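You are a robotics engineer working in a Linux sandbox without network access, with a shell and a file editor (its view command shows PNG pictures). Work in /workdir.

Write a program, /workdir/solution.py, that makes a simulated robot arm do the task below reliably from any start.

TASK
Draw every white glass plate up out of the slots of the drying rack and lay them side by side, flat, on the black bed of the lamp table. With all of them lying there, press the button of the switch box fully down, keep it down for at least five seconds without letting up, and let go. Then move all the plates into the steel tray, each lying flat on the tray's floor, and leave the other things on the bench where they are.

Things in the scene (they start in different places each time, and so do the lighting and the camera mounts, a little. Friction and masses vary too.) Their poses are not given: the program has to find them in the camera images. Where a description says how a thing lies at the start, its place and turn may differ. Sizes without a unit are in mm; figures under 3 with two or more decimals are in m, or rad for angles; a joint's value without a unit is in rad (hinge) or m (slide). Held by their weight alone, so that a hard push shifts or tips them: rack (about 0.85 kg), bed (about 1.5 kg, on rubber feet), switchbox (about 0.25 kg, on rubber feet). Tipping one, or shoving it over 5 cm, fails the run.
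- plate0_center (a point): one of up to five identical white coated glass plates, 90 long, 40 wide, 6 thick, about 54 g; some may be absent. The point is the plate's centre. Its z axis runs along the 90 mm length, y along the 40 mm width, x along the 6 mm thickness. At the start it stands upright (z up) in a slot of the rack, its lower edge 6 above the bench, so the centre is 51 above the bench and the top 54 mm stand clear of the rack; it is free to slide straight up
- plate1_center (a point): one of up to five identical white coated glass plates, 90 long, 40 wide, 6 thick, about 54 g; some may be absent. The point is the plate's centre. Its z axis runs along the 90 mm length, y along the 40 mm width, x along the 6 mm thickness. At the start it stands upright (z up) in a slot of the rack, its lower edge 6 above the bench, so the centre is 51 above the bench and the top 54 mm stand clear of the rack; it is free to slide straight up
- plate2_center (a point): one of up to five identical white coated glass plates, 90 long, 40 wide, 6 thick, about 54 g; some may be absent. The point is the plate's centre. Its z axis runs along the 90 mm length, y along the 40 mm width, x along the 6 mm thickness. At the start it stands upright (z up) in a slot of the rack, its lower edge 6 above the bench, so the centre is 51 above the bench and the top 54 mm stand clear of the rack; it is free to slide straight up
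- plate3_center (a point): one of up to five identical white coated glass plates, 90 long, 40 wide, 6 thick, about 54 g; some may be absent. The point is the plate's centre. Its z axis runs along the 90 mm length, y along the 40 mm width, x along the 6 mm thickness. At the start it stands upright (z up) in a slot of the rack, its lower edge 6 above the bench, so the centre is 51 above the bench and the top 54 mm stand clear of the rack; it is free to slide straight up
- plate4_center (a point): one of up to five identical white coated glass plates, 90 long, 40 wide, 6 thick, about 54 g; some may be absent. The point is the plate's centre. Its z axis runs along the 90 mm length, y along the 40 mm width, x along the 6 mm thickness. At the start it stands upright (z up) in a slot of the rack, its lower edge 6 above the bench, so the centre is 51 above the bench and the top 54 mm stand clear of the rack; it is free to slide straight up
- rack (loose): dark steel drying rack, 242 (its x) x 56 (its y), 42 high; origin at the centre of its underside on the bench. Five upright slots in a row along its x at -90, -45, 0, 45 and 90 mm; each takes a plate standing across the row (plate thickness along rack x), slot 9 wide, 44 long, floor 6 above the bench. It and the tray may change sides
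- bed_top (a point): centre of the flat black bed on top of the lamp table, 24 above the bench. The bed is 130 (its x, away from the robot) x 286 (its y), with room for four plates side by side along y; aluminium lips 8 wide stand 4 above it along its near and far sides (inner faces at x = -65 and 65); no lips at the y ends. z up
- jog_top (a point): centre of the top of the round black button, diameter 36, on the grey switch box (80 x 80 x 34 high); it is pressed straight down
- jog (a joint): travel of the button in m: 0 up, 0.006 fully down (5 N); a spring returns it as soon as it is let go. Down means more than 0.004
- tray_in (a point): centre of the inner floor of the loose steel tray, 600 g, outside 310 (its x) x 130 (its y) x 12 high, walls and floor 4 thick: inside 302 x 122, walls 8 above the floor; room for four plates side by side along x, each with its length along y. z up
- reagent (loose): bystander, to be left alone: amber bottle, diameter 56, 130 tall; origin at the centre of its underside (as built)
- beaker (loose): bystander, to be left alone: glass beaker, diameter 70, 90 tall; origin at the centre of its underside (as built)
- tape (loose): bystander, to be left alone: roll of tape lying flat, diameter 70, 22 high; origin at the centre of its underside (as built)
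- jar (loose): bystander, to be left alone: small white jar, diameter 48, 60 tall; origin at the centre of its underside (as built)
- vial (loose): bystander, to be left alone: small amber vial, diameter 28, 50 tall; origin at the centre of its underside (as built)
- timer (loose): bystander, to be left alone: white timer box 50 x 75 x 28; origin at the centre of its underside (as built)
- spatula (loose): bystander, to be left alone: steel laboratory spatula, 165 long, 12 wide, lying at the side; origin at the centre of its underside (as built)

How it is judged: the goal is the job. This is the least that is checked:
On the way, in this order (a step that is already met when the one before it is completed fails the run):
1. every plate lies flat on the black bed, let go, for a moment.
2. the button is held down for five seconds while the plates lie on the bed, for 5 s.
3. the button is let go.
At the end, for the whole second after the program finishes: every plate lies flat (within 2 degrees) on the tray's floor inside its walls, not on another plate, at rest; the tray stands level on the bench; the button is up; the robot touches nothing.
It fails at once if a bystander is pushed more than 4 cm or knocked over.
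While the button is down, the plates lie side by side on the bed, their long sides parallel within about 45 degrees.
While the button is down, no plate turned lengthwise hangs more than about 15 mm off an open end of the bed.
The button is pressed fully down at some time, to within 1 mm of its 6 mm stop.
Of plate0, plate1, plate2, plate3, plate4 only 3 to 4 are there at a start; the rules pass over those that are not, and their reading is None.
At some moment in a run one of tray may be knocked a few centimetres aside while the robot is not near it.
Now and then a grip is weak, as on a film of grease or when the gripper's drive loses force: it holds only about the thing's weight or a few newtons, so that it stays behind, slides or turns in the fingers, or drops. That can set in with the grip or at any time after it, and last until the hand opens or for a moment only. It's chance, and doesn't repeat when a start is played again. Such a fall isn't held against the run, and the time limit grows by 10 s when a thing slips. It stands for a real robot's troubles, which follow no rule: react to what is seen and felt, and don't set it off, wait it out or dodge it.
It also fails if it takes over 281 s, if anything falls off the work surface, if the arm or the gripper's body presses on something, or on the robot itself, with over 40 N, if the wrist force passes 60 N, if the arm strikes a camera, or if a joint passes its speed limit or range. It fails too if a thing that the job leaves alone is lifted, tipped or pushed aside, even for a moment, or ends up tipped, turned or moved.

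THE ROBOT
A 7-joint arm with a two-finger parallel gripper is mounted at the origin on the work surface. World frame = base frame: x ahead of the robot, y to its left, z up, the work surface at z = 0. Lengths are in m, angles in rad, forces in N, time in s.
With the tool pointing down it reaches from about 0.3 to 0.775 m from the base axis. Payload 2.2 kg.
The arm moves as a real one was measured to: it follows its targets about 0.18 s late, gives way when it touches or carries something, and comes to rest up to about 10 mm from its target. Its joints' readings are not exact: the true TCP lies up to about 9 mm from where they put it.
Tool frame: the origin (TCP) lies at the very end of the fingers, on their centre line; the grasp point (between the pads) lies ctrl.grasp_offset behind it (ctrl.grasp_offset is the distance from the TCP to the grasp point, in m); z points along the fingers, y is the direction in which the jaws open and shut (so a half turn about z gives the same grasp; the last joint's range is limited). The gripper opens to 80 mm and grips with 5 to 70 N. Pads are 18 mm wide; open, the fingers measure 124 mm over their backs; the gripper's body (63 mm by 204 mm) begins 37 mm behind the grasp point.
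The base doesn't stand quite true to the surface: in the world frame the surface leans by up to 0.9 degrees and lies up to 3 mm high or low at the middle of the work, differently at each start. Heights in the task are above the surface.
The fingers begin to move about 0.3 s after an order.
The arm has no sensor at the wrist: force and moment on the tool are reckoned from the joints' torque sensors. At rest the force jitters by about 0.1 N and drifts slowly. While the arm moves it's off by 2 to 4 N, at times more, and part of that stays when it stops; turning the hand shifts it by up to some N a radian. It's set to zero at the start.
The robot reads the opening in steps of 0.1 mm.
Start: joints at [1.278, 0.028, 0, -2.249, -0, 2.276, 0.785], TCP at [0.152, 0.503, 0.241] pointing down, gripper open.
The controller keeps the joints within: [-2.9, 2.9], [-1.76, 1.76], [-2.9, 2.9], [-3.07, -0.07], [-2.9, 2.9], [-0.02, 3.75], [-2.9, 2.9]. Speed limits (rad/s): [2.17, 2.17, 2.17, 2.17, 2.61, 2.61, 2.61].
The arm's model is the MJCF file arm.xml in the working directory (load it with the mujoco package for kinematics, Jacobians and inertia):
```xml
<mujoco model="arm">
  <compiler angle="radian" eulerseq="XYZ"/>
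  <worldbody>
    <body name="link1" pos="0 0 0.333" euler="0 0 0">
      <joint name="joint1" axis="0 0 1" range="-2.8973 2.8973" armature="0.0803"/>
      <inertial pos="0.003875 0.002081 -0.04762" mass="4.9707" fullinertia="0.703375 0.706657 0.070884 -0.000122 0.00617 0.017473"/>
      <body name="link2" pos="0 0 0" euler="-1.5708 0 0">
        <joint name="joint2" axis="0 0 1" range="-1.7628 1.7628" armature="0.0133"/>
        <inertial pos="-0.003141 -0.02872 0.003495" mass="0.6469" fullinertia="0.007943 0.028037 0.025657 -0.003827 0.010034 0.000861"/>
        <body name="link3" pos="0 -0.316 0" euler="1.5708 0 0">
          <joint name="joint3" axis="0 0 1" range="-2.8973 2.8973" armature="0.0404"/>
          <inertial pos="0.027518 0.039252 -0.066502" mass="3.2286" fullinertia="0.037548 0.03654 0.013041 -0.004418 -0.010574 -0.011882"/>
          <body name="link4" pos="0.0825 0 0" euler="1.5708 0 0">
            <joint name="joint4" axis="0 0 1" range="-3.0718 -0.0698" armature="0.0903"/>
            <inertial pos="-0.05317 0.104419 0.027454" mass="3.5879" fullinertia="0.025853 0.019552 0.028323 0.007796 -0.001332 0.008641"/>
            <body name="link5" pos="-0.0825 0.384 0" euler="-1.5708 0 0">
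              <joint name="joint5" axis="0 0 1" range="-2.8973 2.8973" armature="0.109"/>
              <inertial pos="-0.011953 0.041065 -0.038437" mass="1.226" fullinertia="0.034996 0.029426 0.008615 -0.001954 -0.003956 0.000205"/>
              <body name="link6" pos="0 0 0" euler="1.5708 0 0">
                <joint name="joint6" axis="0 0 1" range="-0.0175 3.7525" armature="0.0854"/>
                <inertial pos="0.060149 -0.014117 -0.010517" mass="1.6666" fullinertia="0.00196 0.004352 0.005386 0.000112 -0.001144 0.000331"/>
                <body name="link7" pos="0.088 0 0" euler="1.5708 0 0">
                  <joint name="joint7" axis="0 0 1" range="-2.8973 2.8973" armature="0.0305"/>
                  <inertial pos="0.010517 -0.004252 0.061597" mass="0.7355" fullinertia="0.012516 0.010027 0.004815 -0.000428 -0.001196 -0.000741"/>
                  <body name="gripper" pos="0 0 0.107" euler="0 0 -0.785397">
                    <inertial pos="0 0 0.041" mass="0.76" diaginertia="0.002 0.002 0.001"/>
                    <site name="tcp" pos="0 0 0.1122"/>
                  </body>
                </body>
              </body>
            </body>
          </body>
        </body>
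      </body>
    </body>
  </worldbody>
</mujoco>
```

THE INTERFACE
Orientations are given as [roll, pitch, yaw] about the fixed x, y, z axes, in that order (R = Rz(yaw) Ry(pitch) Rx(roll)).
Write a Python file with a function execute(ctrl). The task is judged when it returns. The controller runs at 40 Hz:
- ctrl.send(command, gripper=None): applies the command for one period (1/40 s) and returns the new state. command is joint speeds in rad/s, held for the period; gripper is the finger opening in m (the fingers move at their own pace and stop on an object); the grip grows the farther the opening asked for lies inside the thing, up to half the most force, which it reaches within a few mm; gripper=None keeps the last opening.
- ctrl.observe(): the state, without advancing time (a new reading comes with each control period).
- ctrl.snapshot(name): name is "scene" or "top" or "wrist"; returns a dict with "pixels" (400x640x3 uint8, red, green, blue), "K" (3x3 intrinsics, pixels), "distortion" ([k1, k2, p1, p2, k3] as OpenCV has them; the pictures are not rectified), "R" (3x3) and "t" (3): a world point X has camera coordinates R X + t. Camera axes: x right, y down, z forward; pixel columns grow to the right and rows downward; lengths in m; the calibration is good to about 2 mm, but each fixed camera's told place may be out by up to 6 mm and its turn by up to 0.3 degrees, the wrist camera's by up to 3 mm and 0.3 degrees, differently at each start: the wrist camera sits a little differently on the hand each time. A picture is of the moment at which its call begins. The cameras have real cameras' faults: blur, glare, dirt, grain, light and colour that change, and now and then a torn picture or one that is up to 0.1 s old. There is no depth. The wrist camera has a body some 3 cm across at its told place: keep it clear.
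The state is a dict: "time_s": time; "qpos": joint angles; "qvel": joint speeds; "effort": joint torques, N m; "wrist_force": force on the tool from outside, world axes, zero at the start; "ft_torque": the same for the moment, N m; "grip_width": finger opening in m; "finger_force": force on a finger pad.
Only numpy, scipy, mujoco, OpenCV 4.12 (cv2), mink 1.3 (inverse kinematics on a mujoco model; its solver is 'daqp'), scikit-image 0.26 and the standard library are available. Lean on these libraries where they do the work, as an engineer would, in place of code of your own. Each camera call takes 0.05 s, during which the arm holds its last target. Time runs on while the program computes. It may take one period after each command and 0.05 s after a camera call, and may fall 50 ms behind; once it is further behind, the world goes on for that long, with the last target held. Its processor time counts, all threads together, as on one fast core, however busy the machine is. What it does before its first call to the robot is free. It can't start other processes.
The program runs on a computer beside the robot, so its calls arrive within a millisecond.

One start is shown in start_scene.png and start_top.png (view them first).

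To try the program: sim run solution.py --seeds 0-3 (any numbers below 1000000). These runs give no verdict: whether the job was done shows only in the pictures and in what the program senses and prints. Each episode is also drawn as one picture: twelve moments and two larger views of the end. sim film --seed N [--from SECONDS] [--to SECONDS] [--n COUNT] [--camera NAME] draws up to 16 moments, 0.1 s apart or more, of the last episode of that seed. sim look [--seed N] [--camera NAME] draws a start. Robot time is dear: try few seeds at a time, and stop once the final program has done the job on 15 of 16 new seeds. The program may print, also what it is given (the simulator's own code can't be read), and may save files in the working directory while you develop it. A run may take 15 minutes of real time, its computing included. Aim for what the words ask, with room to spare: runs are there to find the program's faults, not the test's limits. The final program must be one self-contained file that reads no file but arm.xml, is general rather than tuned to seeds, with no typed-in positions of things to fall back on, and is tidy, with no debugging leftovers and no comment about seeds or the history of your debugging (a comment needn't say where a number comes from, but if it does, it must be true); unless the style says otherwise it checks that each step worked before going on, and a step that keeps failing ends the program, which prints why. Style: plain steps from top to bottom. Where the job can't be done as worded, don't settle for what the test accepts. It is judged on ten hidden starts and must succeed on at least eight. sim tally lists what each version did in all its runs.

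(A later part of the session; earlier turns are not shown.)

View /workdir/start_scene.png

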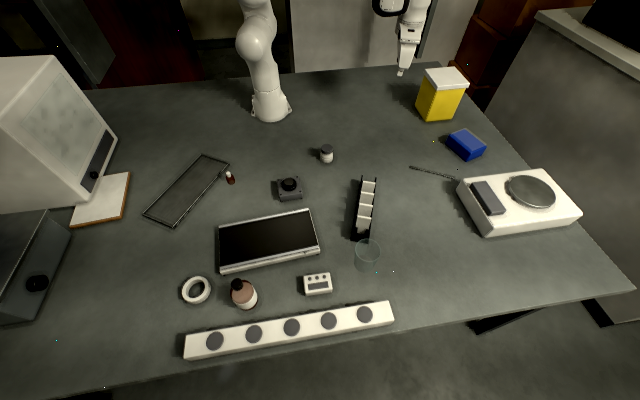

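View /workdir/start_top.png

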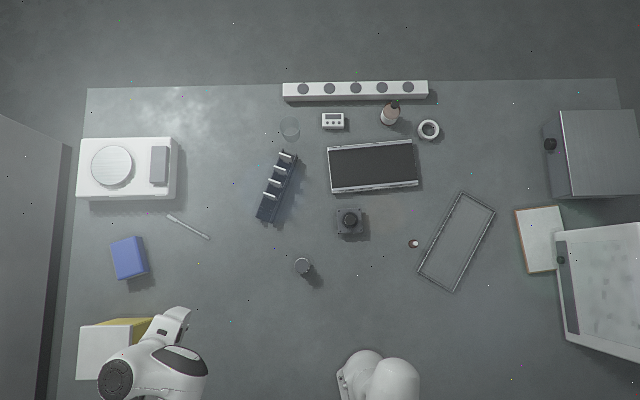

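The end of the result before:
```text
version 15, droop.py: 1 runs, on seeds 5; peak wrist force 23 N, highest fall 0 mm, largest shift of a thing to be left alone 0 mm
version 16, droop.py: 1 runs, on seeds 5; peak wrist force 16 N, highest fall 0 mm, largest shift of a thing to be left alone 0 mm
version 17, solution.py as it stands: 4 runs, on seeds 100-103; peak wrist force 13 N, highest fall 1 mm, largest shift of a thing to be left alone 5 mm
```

```bash
cd /workdir && sim tally --help 2>&1 | head -20; sim film --help | head -20; for s in 100 101 102 103; do sim film --seed $s --n 4 --camera top; done
```

```text
usage: sim tally [-h] [program]

positional arguments:
  program

options:
  -h, --help  show this help message and exit
usage: sim film [-h] [--seed SEED] [--from START] [--to STOP] [--n N]
                [--camera CAMERA]

options:
  -h, --help       show this help message and exit
  --seed SEED
  --from START
  --to STOP
  --n N
  --camera CAMERA
picture: /workdir/pics/part_3_100.png
picture: /workdir/pics/part_4_101.png
picture: /workdir/pics/part_5_102.png
picture: /workdir/pics/part_6_103.png
```

```bash
cd /workdir && python3 - <<'E'
import cv2,numpy as np
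o=[]
for f in ['3_100','4_101','5_102','6_103']:
    im=cv2.imread(f'pics/part_{f}.png'); print(im.shape)
E
```

View /workdir/pics/part_4_101.png

```text
(900, 1200, 3)
(900, 1200, 3)
(900, 1200, 3)
(900, 1200, 3)
```

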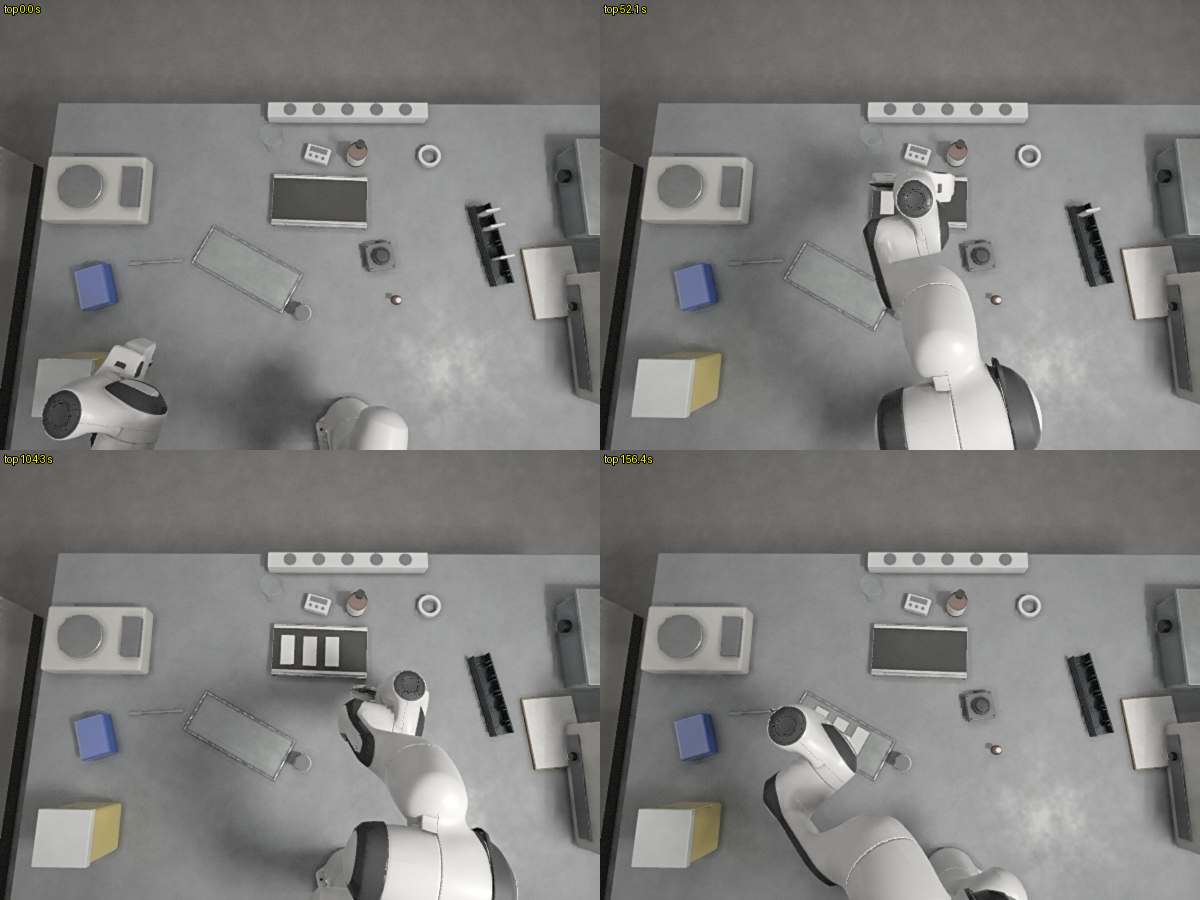

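```bash
cd /workdir && python3 - <<'E'
import cv2,numpy as np
o=[]
for f in ['3_100','4_101','5_102','6_103']:
    im=cv2.imread(f'pics/part_{f}.png',0).astype(np.float32)
    a,b=im[:450,:600],im[450:,600:]
    d=cv2.GaussianBlur(b-a,(0,0),.6); d-=cv2.medianBlur(np.clip(d+128,0,255).astype(np.uint8),21).astype(np.float32)-128
    o.append(cv2.resize(np.clip(128+4*d,0,255).astype(np.uint8)[90:350,100:540],None,fx=1.8,fy=1.8))
cv2.imwrite('m.png',np.vstack([np.hstack(o[:2]),np.hstack(o[2:])]))
E
```

View /workdir/m.png

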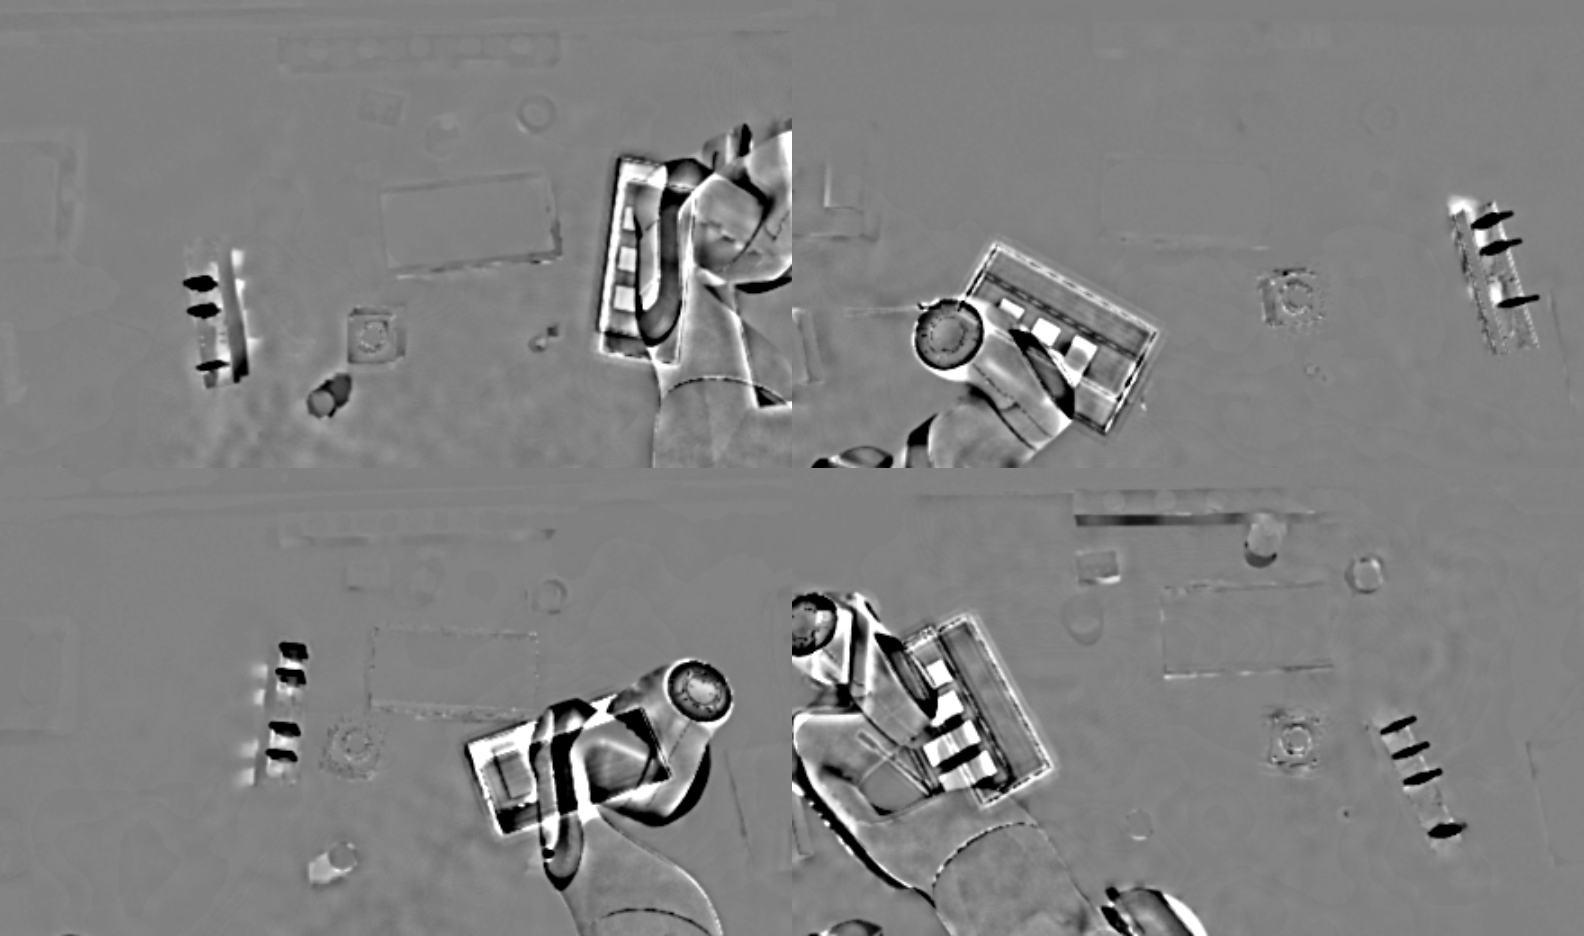

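```bash
cd /workdir && sim film --seed 103 --n 16 --camera top --from 0 --to 110
```

View /workdir/pics/part_6_103.png

```text
picture: /workdir/pics/part_7_103.png
```

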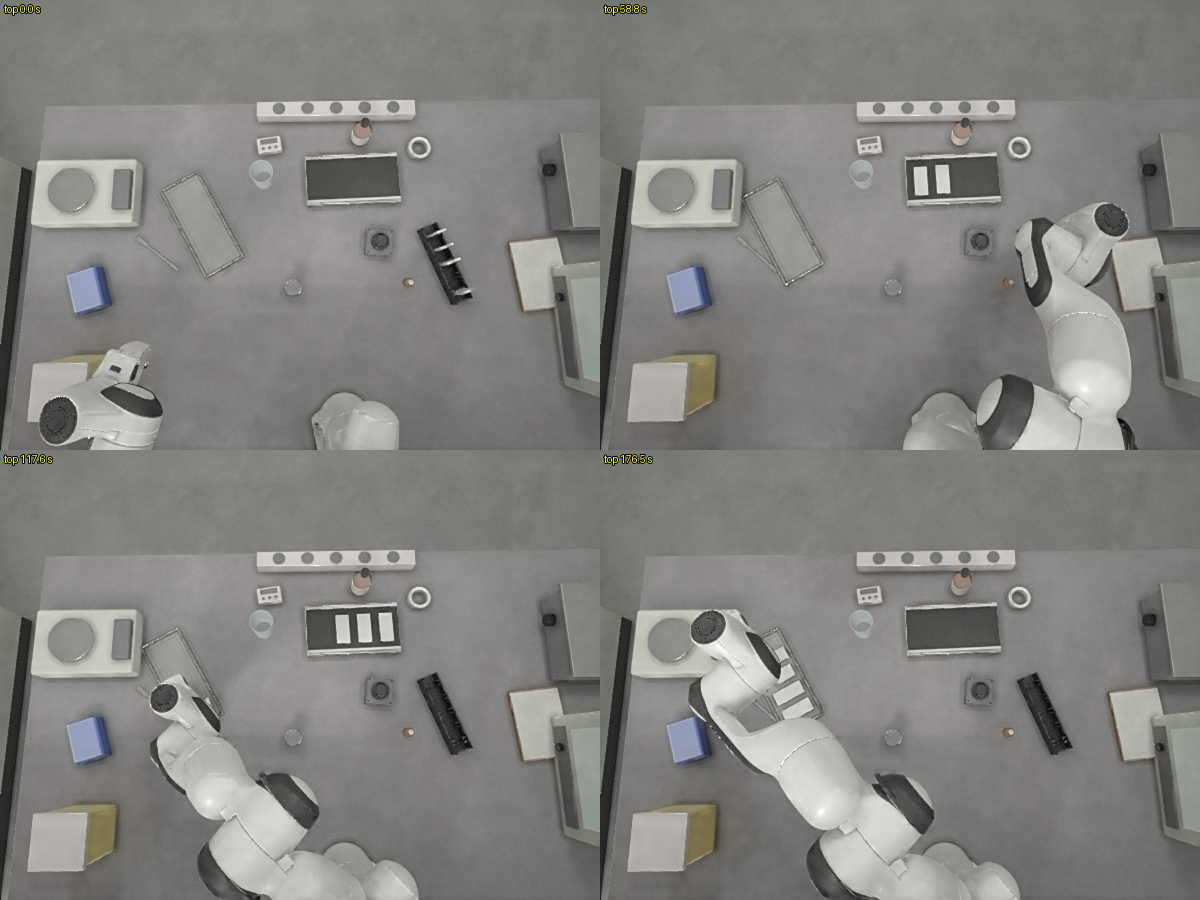

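```bash
cd /workdir && python3 - <<'E'
import cv2,numpy as np
o=[]
for f,(x,y) in [('6_103',(120,215)),('4_101',(115,220))]:
    im=cv2.imread(f'pics/part_{f}.png'); r=[]
    for dy,dx in [(0,0),(0,600),(450,0),(450,600)]:
        c=cv2.resize(im[dy+y:dy+y+75,dx+x:dx+x+90],None,fx=4,fy=4,interpolation=cv2.INTER_CUBIC)
        c[::40,:]=(0,0,255); c[:,::40]=(0,0,255); r.append(c)
    o.append(np.hstack(r))
cv2.imwrite('m.png',np.vstack(o))
E
```

View /workdir/m.png

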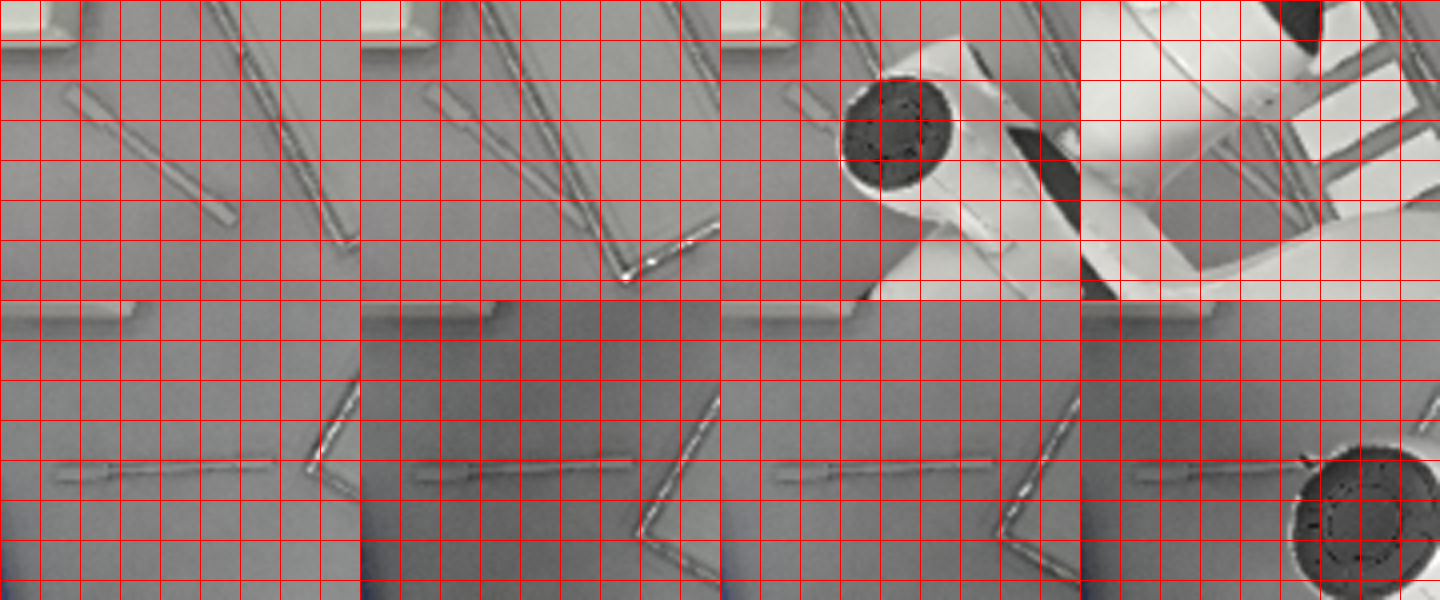

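```bash
cd /workdir && sim run solution.py --seeds 104-109; sim tally | tail -1
```

```text
seed 104: ran (175.29 s, 3.24 s of it while the program computed)
  peaks (forces smoothed over 0.04 s; joint_speed as a share of its limit): {'wrist_N': 19.74, 'joint_speed': 0.5}
  printed:
    Done: 4 plates exposed and laid in the tray.
seed 105: ran (136.79 s, 2.99 s of it while the program computed)
  peaks (forces smoothed over 0.04 s; joint_speed as a share of its limit): {'wrist_N': 12.65, 'joint_speed': 0.43}
  printed:
    Done: 3 plates exposed and laid in the tray.
seed 106: ran (151.62 s, 3.08 s of it while the program computed)
  peaks (forces smoothed over 0.04 s; joint_speed as a share of its limit): {'wrist_N': 17.43, 'joint_speed': 0.47}
  printed:
    A plate slipped on its way to the tray.
    Done: 3 plates exposed and laid in the tray.
seed 107: ran (170.83 s, 3.28 s of it while the program computed)
  peaks (forces smoothed over 0.04 s; joint_speed as a share of its limit): {'wrist_N': 13.82, 'joint_speed': 0.49}
  printed:
    Done: 4 plates exposed and laid in the tray.
seed 108: ran (182.52 s, 3.29 s of it while the program computed)
  peaks (forces smoothed over 0.04 s; joint_speed as a share of its limit): {'wrist_N': 12.9, 'joint_speed': 0.52}
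  printed:
    A plate slipped on its way to the bed.
    Done: 4 plates exposed and laid in the tray.
seed 109: ran (136.11 s, 2.98 s of it while the program computed)
  peaks (forces smoothed over 0.04 s; joint_speed as a share of its limit): {'wrist_N': 12.62, 'joint_speed': 0.49}
  printed:
    Done: 3 plates exposed and laid in the tray.
seed 104 drawn, picture: /workdir/pics/film_77_104.png
seed 105 drawn, picture: /workdir/pics/film_77_105.png
seed 106 drawn, picture: /workdir/pics/film_77_106.png
seed 107 drawn, picture: /workdir/pics/film_77_107.png
seed 108 drawn, picture: /workdir/pics/film_77_108.png
seed 109 drawn, picture: /workdir/pics/film_77_109.png
6 run
version 17, solution.py as it stands: 10 runs, on seeds 100-109; peak wrist force 20 N, highest fall 1 mm, largest shift of a thing to be left alone 5 mm
```

```bash
cd /workdir && cat > ends.py <<'E'
import sys,glob,cv2,numpy as np
r=[]
for s in sys.argv[1:]:
    f=max(glob.glob(f'pics/film_*_{s}.png'),key=lambda f:int(f.split('_')[1])); im=cv2.imread(f)
    r.append(np.hstack([im[225:675,:][:, :][:450:1,:][:, :1200][::1][:450][:,:][:450][:, :][ :, :][:450], im[675:]]))
    r[-1]=cv2.resize(r[-1],None,fx=.75,fy=.75,interpolation=cv2.INTER_AREA)
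cv2.imwrite(sys.argv[1]+'.png',np.vstack(r))
E
python3 ends.py 104 105 106; python3 ends.py 107 108 109
```

View /workdir/104.png

View /workdir/107.png

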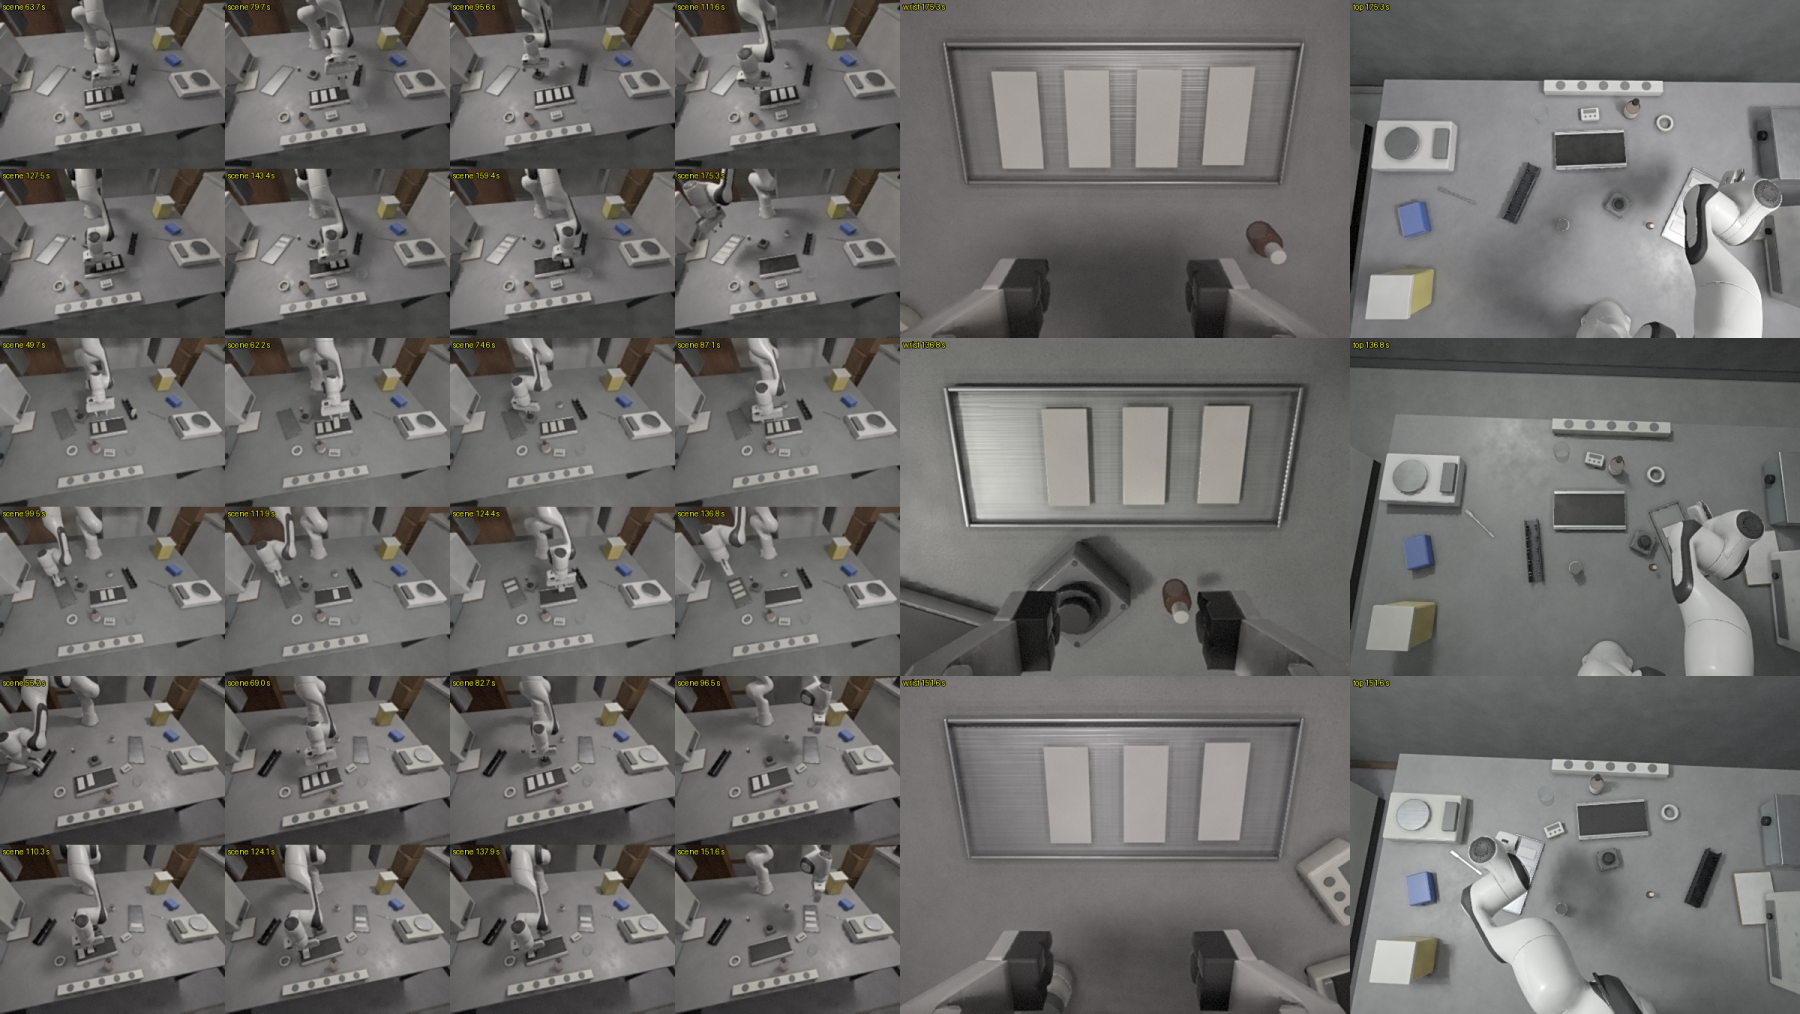

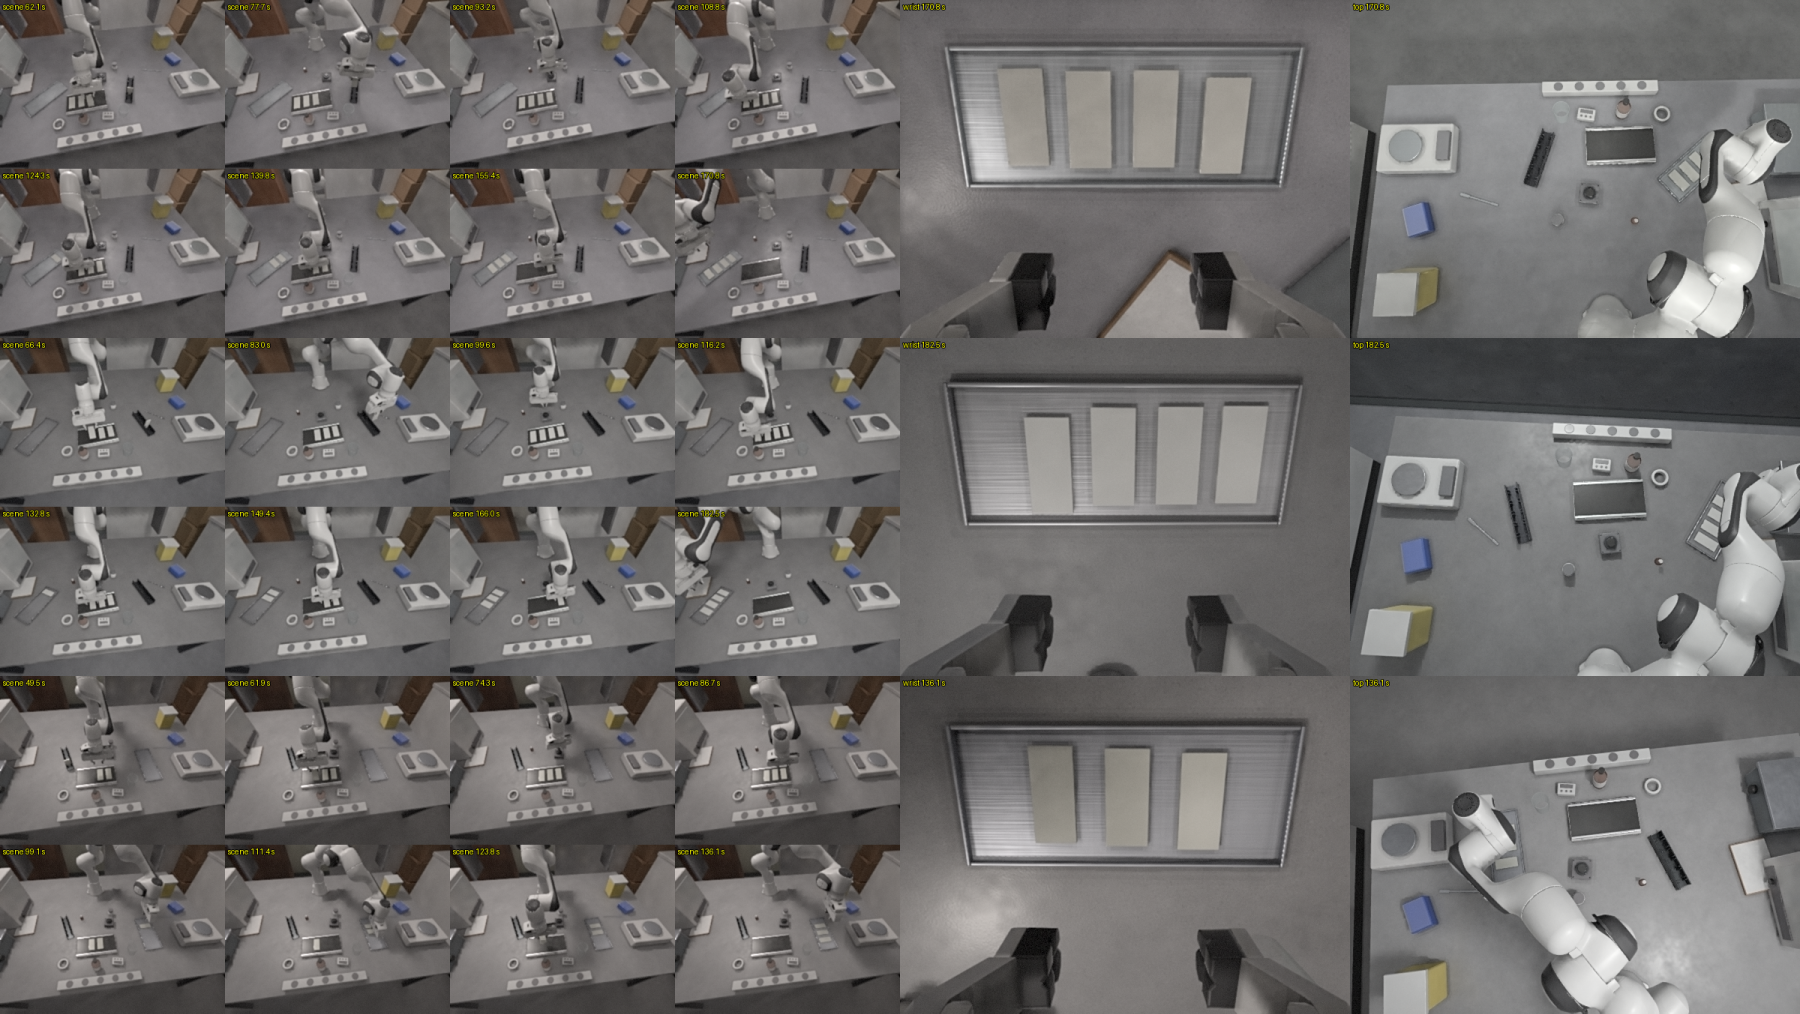

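```bash
cd /workdir && sim run solution.py --seeds 110-115; sim tally | tail -1; python3 ends.py 110 111 112; python3 ends.py 113 114 115
```

```text
seed 110: ran (172.47 s, 3.29 s of it while the program computed)
  peaks (forces smoothed over 0.04 s; joint_speed as a share of its limit): {'wrist_N': 13.46, 'joint_speed': 0.54}
  printed:
    Done: 4 plates exposed and laid in the tray.
seed 111: ran (170.39 s, 3.22 s of it while the program computed)
  peaks (forces smoothed over 0.04 s; joint_speed as a share of its limit): {'wrist_N': 18.42, 'joint_speed': 0.67}
  printed:
    Done: 4 plates exposed and laid in the tray.
seed 112: ran (185.13 s, 3.53 s of it while the program computed)
  peaks (forces smoothed over 0.04 s; joint_speed as a share of its limit): {'wrist_N': 11.98, 'joint_speed': 0.48}
  printed:
    A plate slipped on its way to the tray.
    Done: 4 plates exposed and laid in the tray.
seed 113: ran (180.24 s, 3.17 s of it while the program computed)
  peaks (forces smoothed over 0.04 s; joint_speed as a share of its limit): {'wrist_N': 12.16, 'joint_speed': 0.51}
  printed:
    A plate slipped on its way to the bed.
    Done: 4 plates exposed and laid in the tray.
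seed 114: ran (163.24 s, 3.39 s of it while the program computed)
  peaks (forces smoothed over 0.04 s; joint_speed as a share of its limit): {'wrist_N': 12.07, 'joint_speed': 0.51}
  printed:
    A plate slipped on its way to the bed.
    A plate slipped on its way to the tray.
    Done: 3 plates exposed and laid in the tray.
seed 115: ran (146.21 s, 3.28 s of it while the program computed)
  peaks (forces smoothed over 0.04 s; joint_speed as a share of its limit): {'wrist_N': 16.79, 'joint_speed': 0.46}
  printed:
    A plate slipped on its way to the tray.
    Done: 3 plates exposed and laid in the tray.
seed 110 drawn, picture: /workdir/pics/film_83_110.png
seed 111 drawn, picture: /workdir/pics/film_83_111.png
seed 112 drawn, picture: /workdir/pics/film_83_112.png
seed 113 drawn, picture: /workdir/pics/film_83_113.png
seed 114 drawn, picture: /workdir/pics/film_83_114.png
seed 115 drawn, picture: /workdir/pics/film_83_115.png
6 run
version 17, solution.py as it stands: 16 runs, on seeds 100-115; peak wrist force 20 N, highest fall 1 mm, largest shift of a thing to be left alone 5 mm
```

View /workdir/110.png

View /workdir/113.png

```bash
cd /workdir && python3 - <<'E'
import subprocess,cv2,numpy as np
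o=[]
for s in range(104,116):
    f=subprocess.run(f'sim film --seed {s} --n 4 --camera top',shell=True,capture_output=True,text=True).stdout.split()[-1]
    im=cv2.imread(f,0).astype(np.float32)
    a,b=im[:450,:600],im[450:,600:]
    d=cv2.GaussianBlur(b-a,(0,0),.6); d-=cv2.medianBlur(np.clip(d+128,0,255).astype(np.uint8),21).astype(np.float32)-128
    o.append(cv2.resize(np.clip(128+3*d,0,255).astype(np.uint8)[90:350,90:540],None,fx=1.3,fy=1.3)); cv2.putText(o[-1],str(s),(5,20),0,.7,255,2)
cv2.imwrite('m.png',np.vstack([np.hstack(o[i:i+3]) for i in range(0,12,3)]))
E
```

View /workdir/m.png

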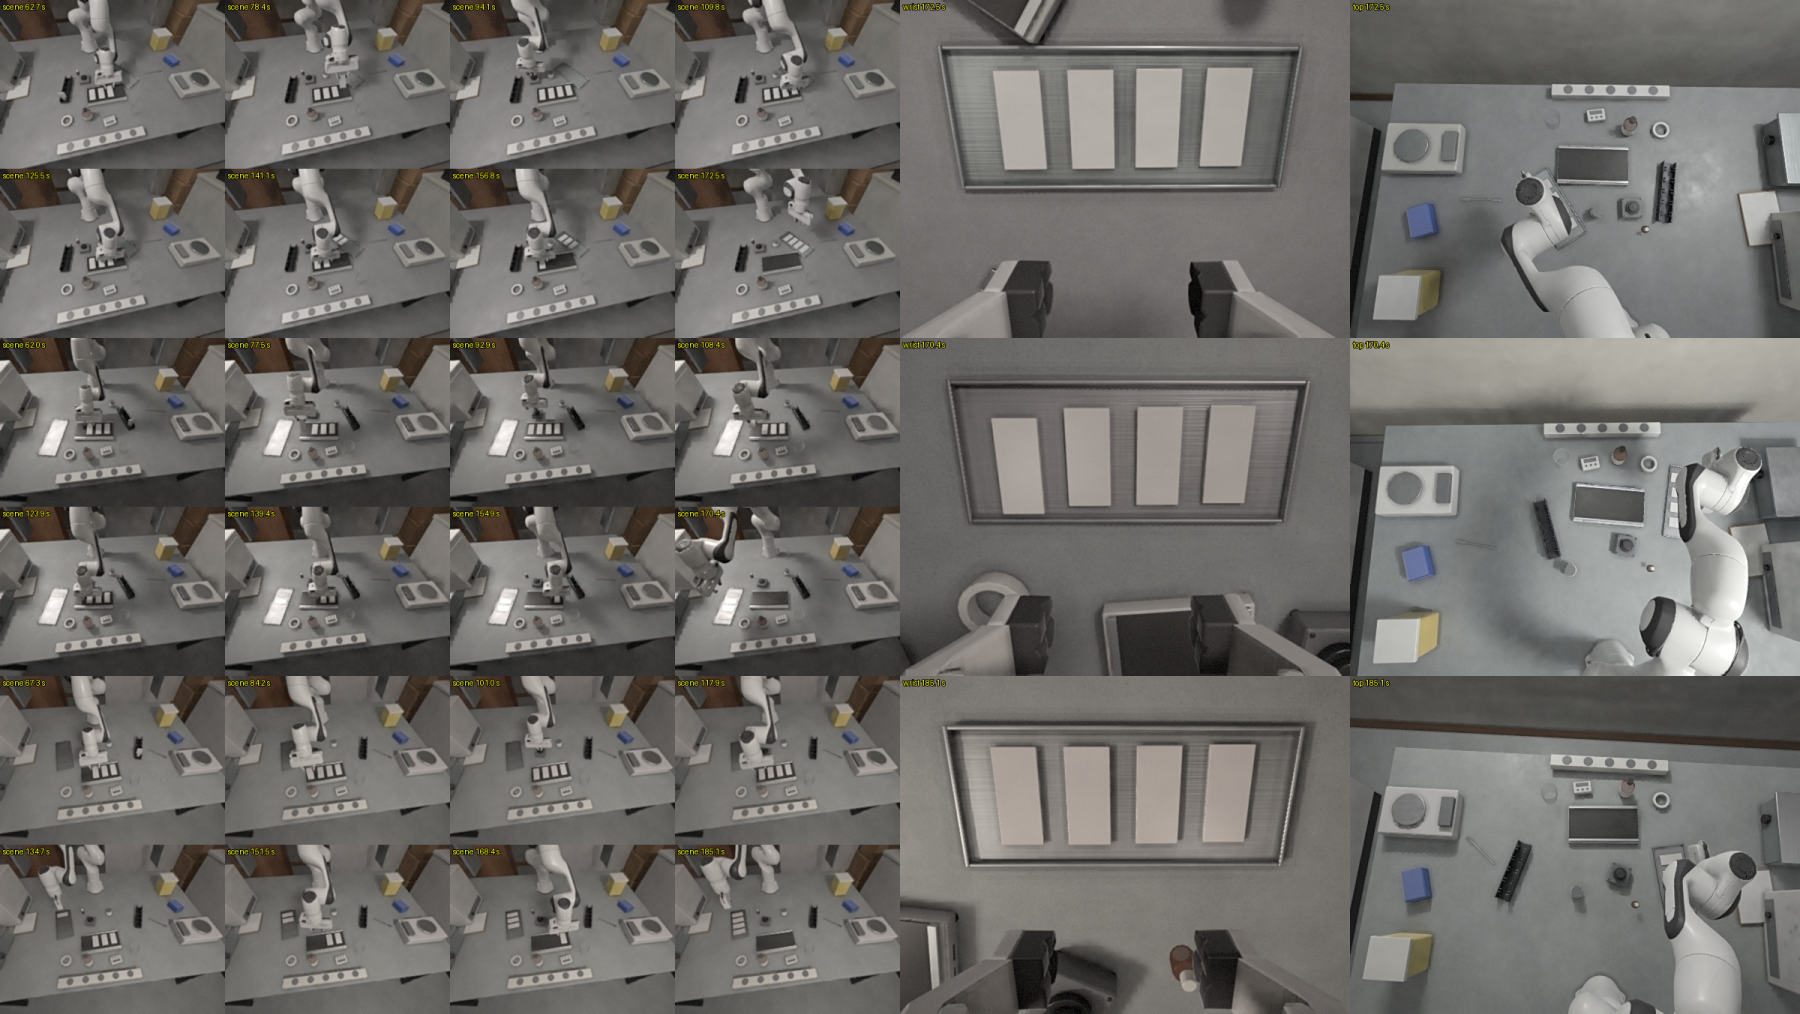

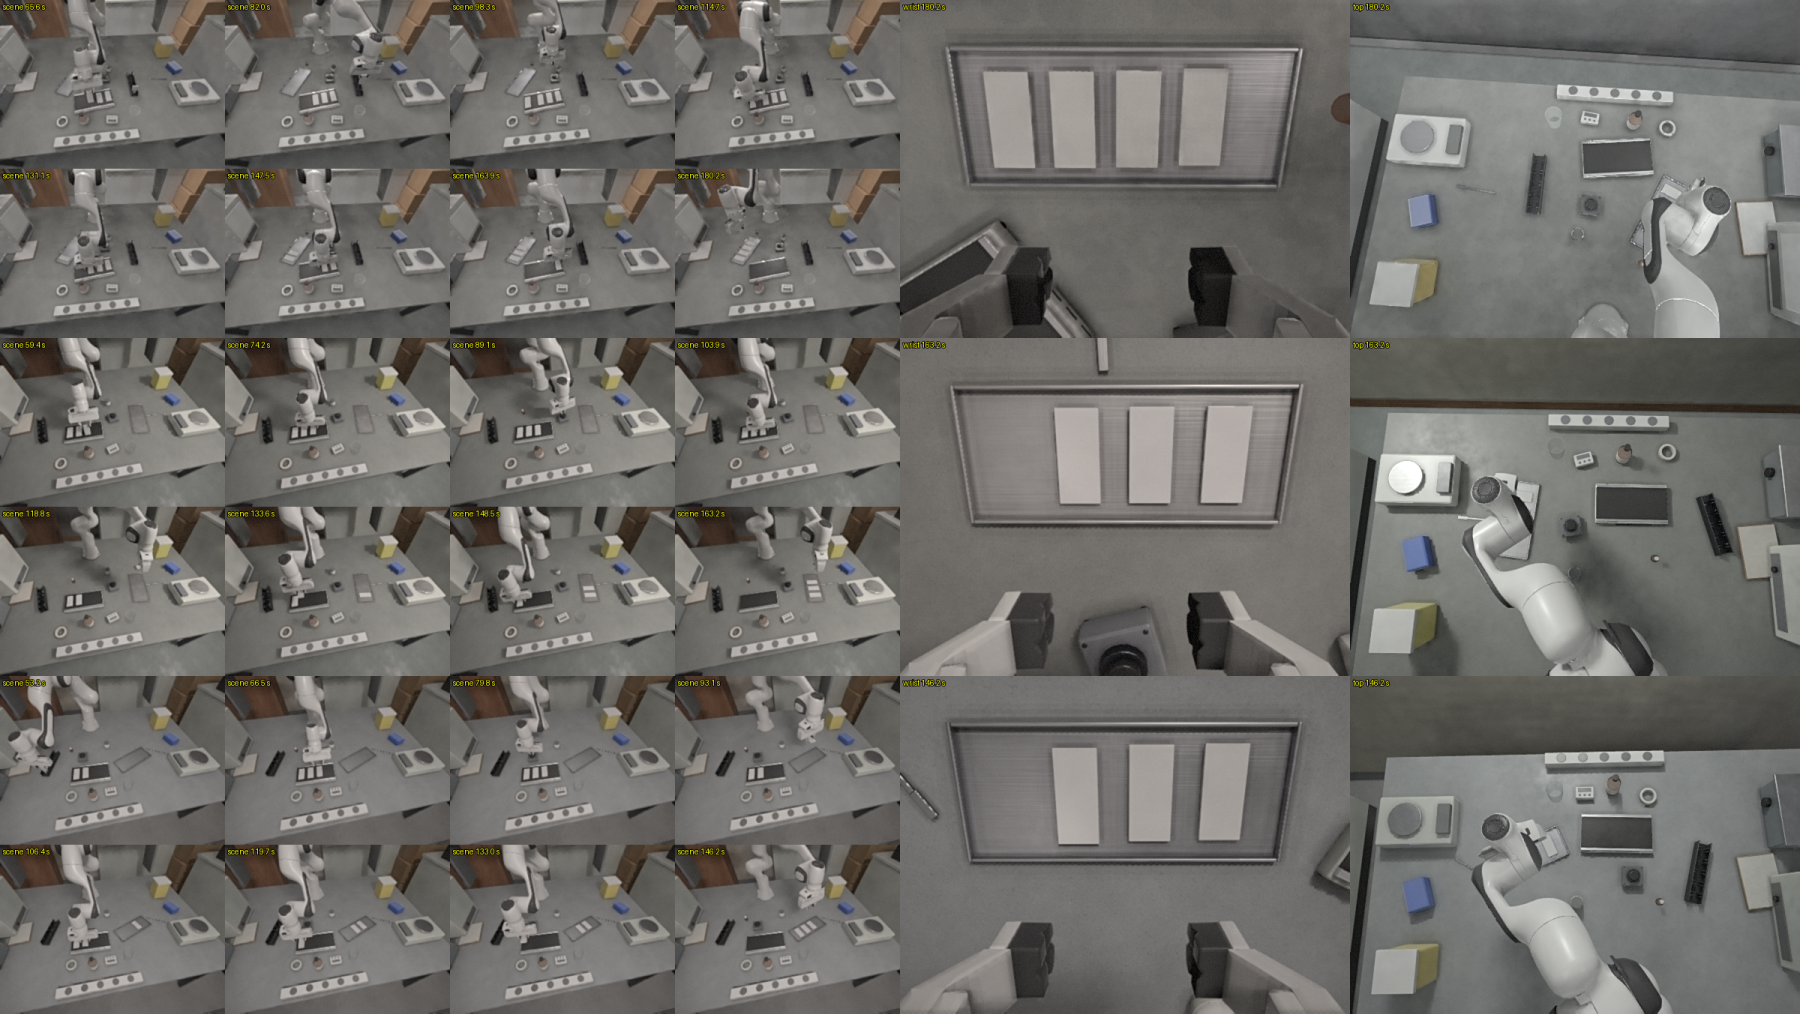

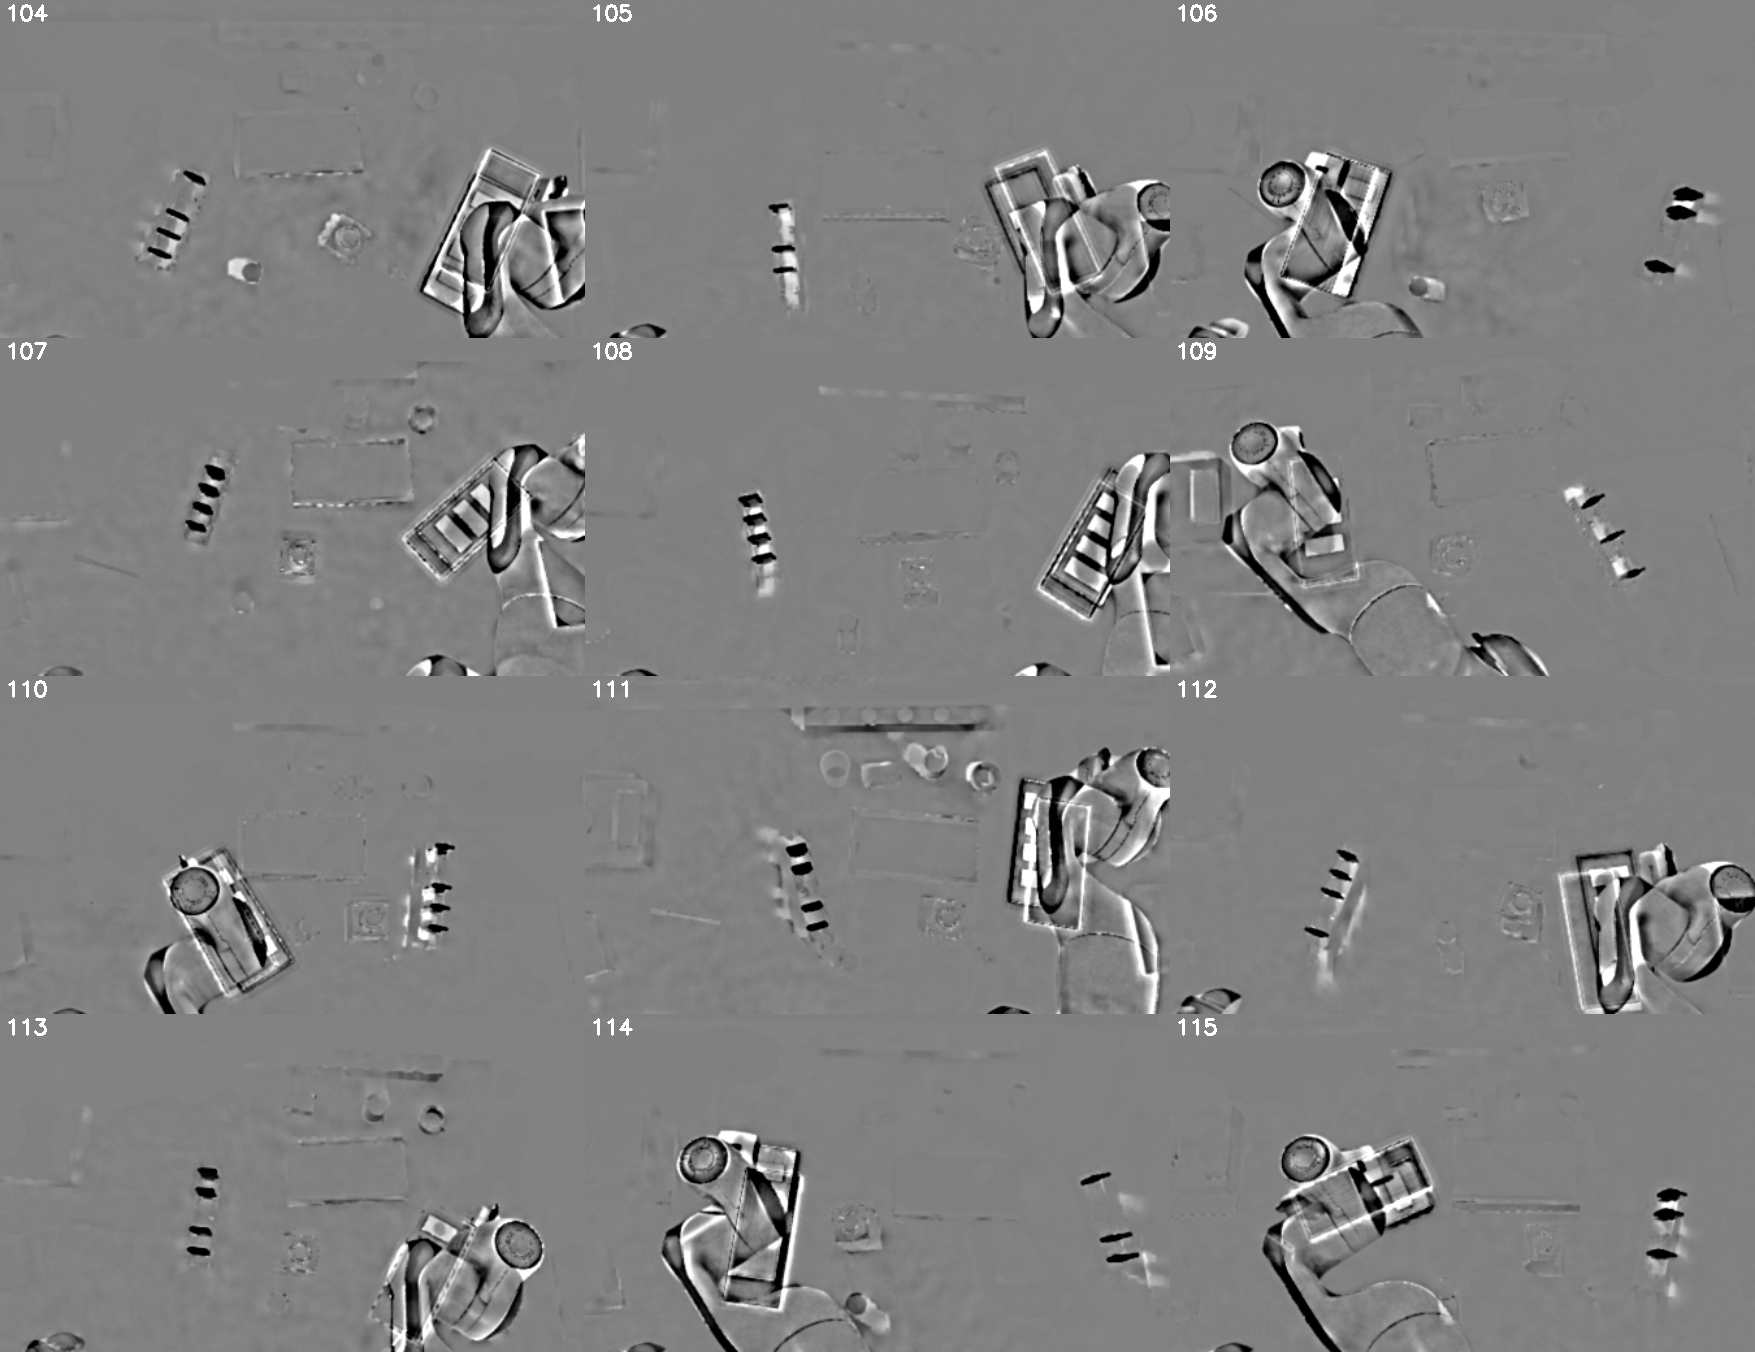

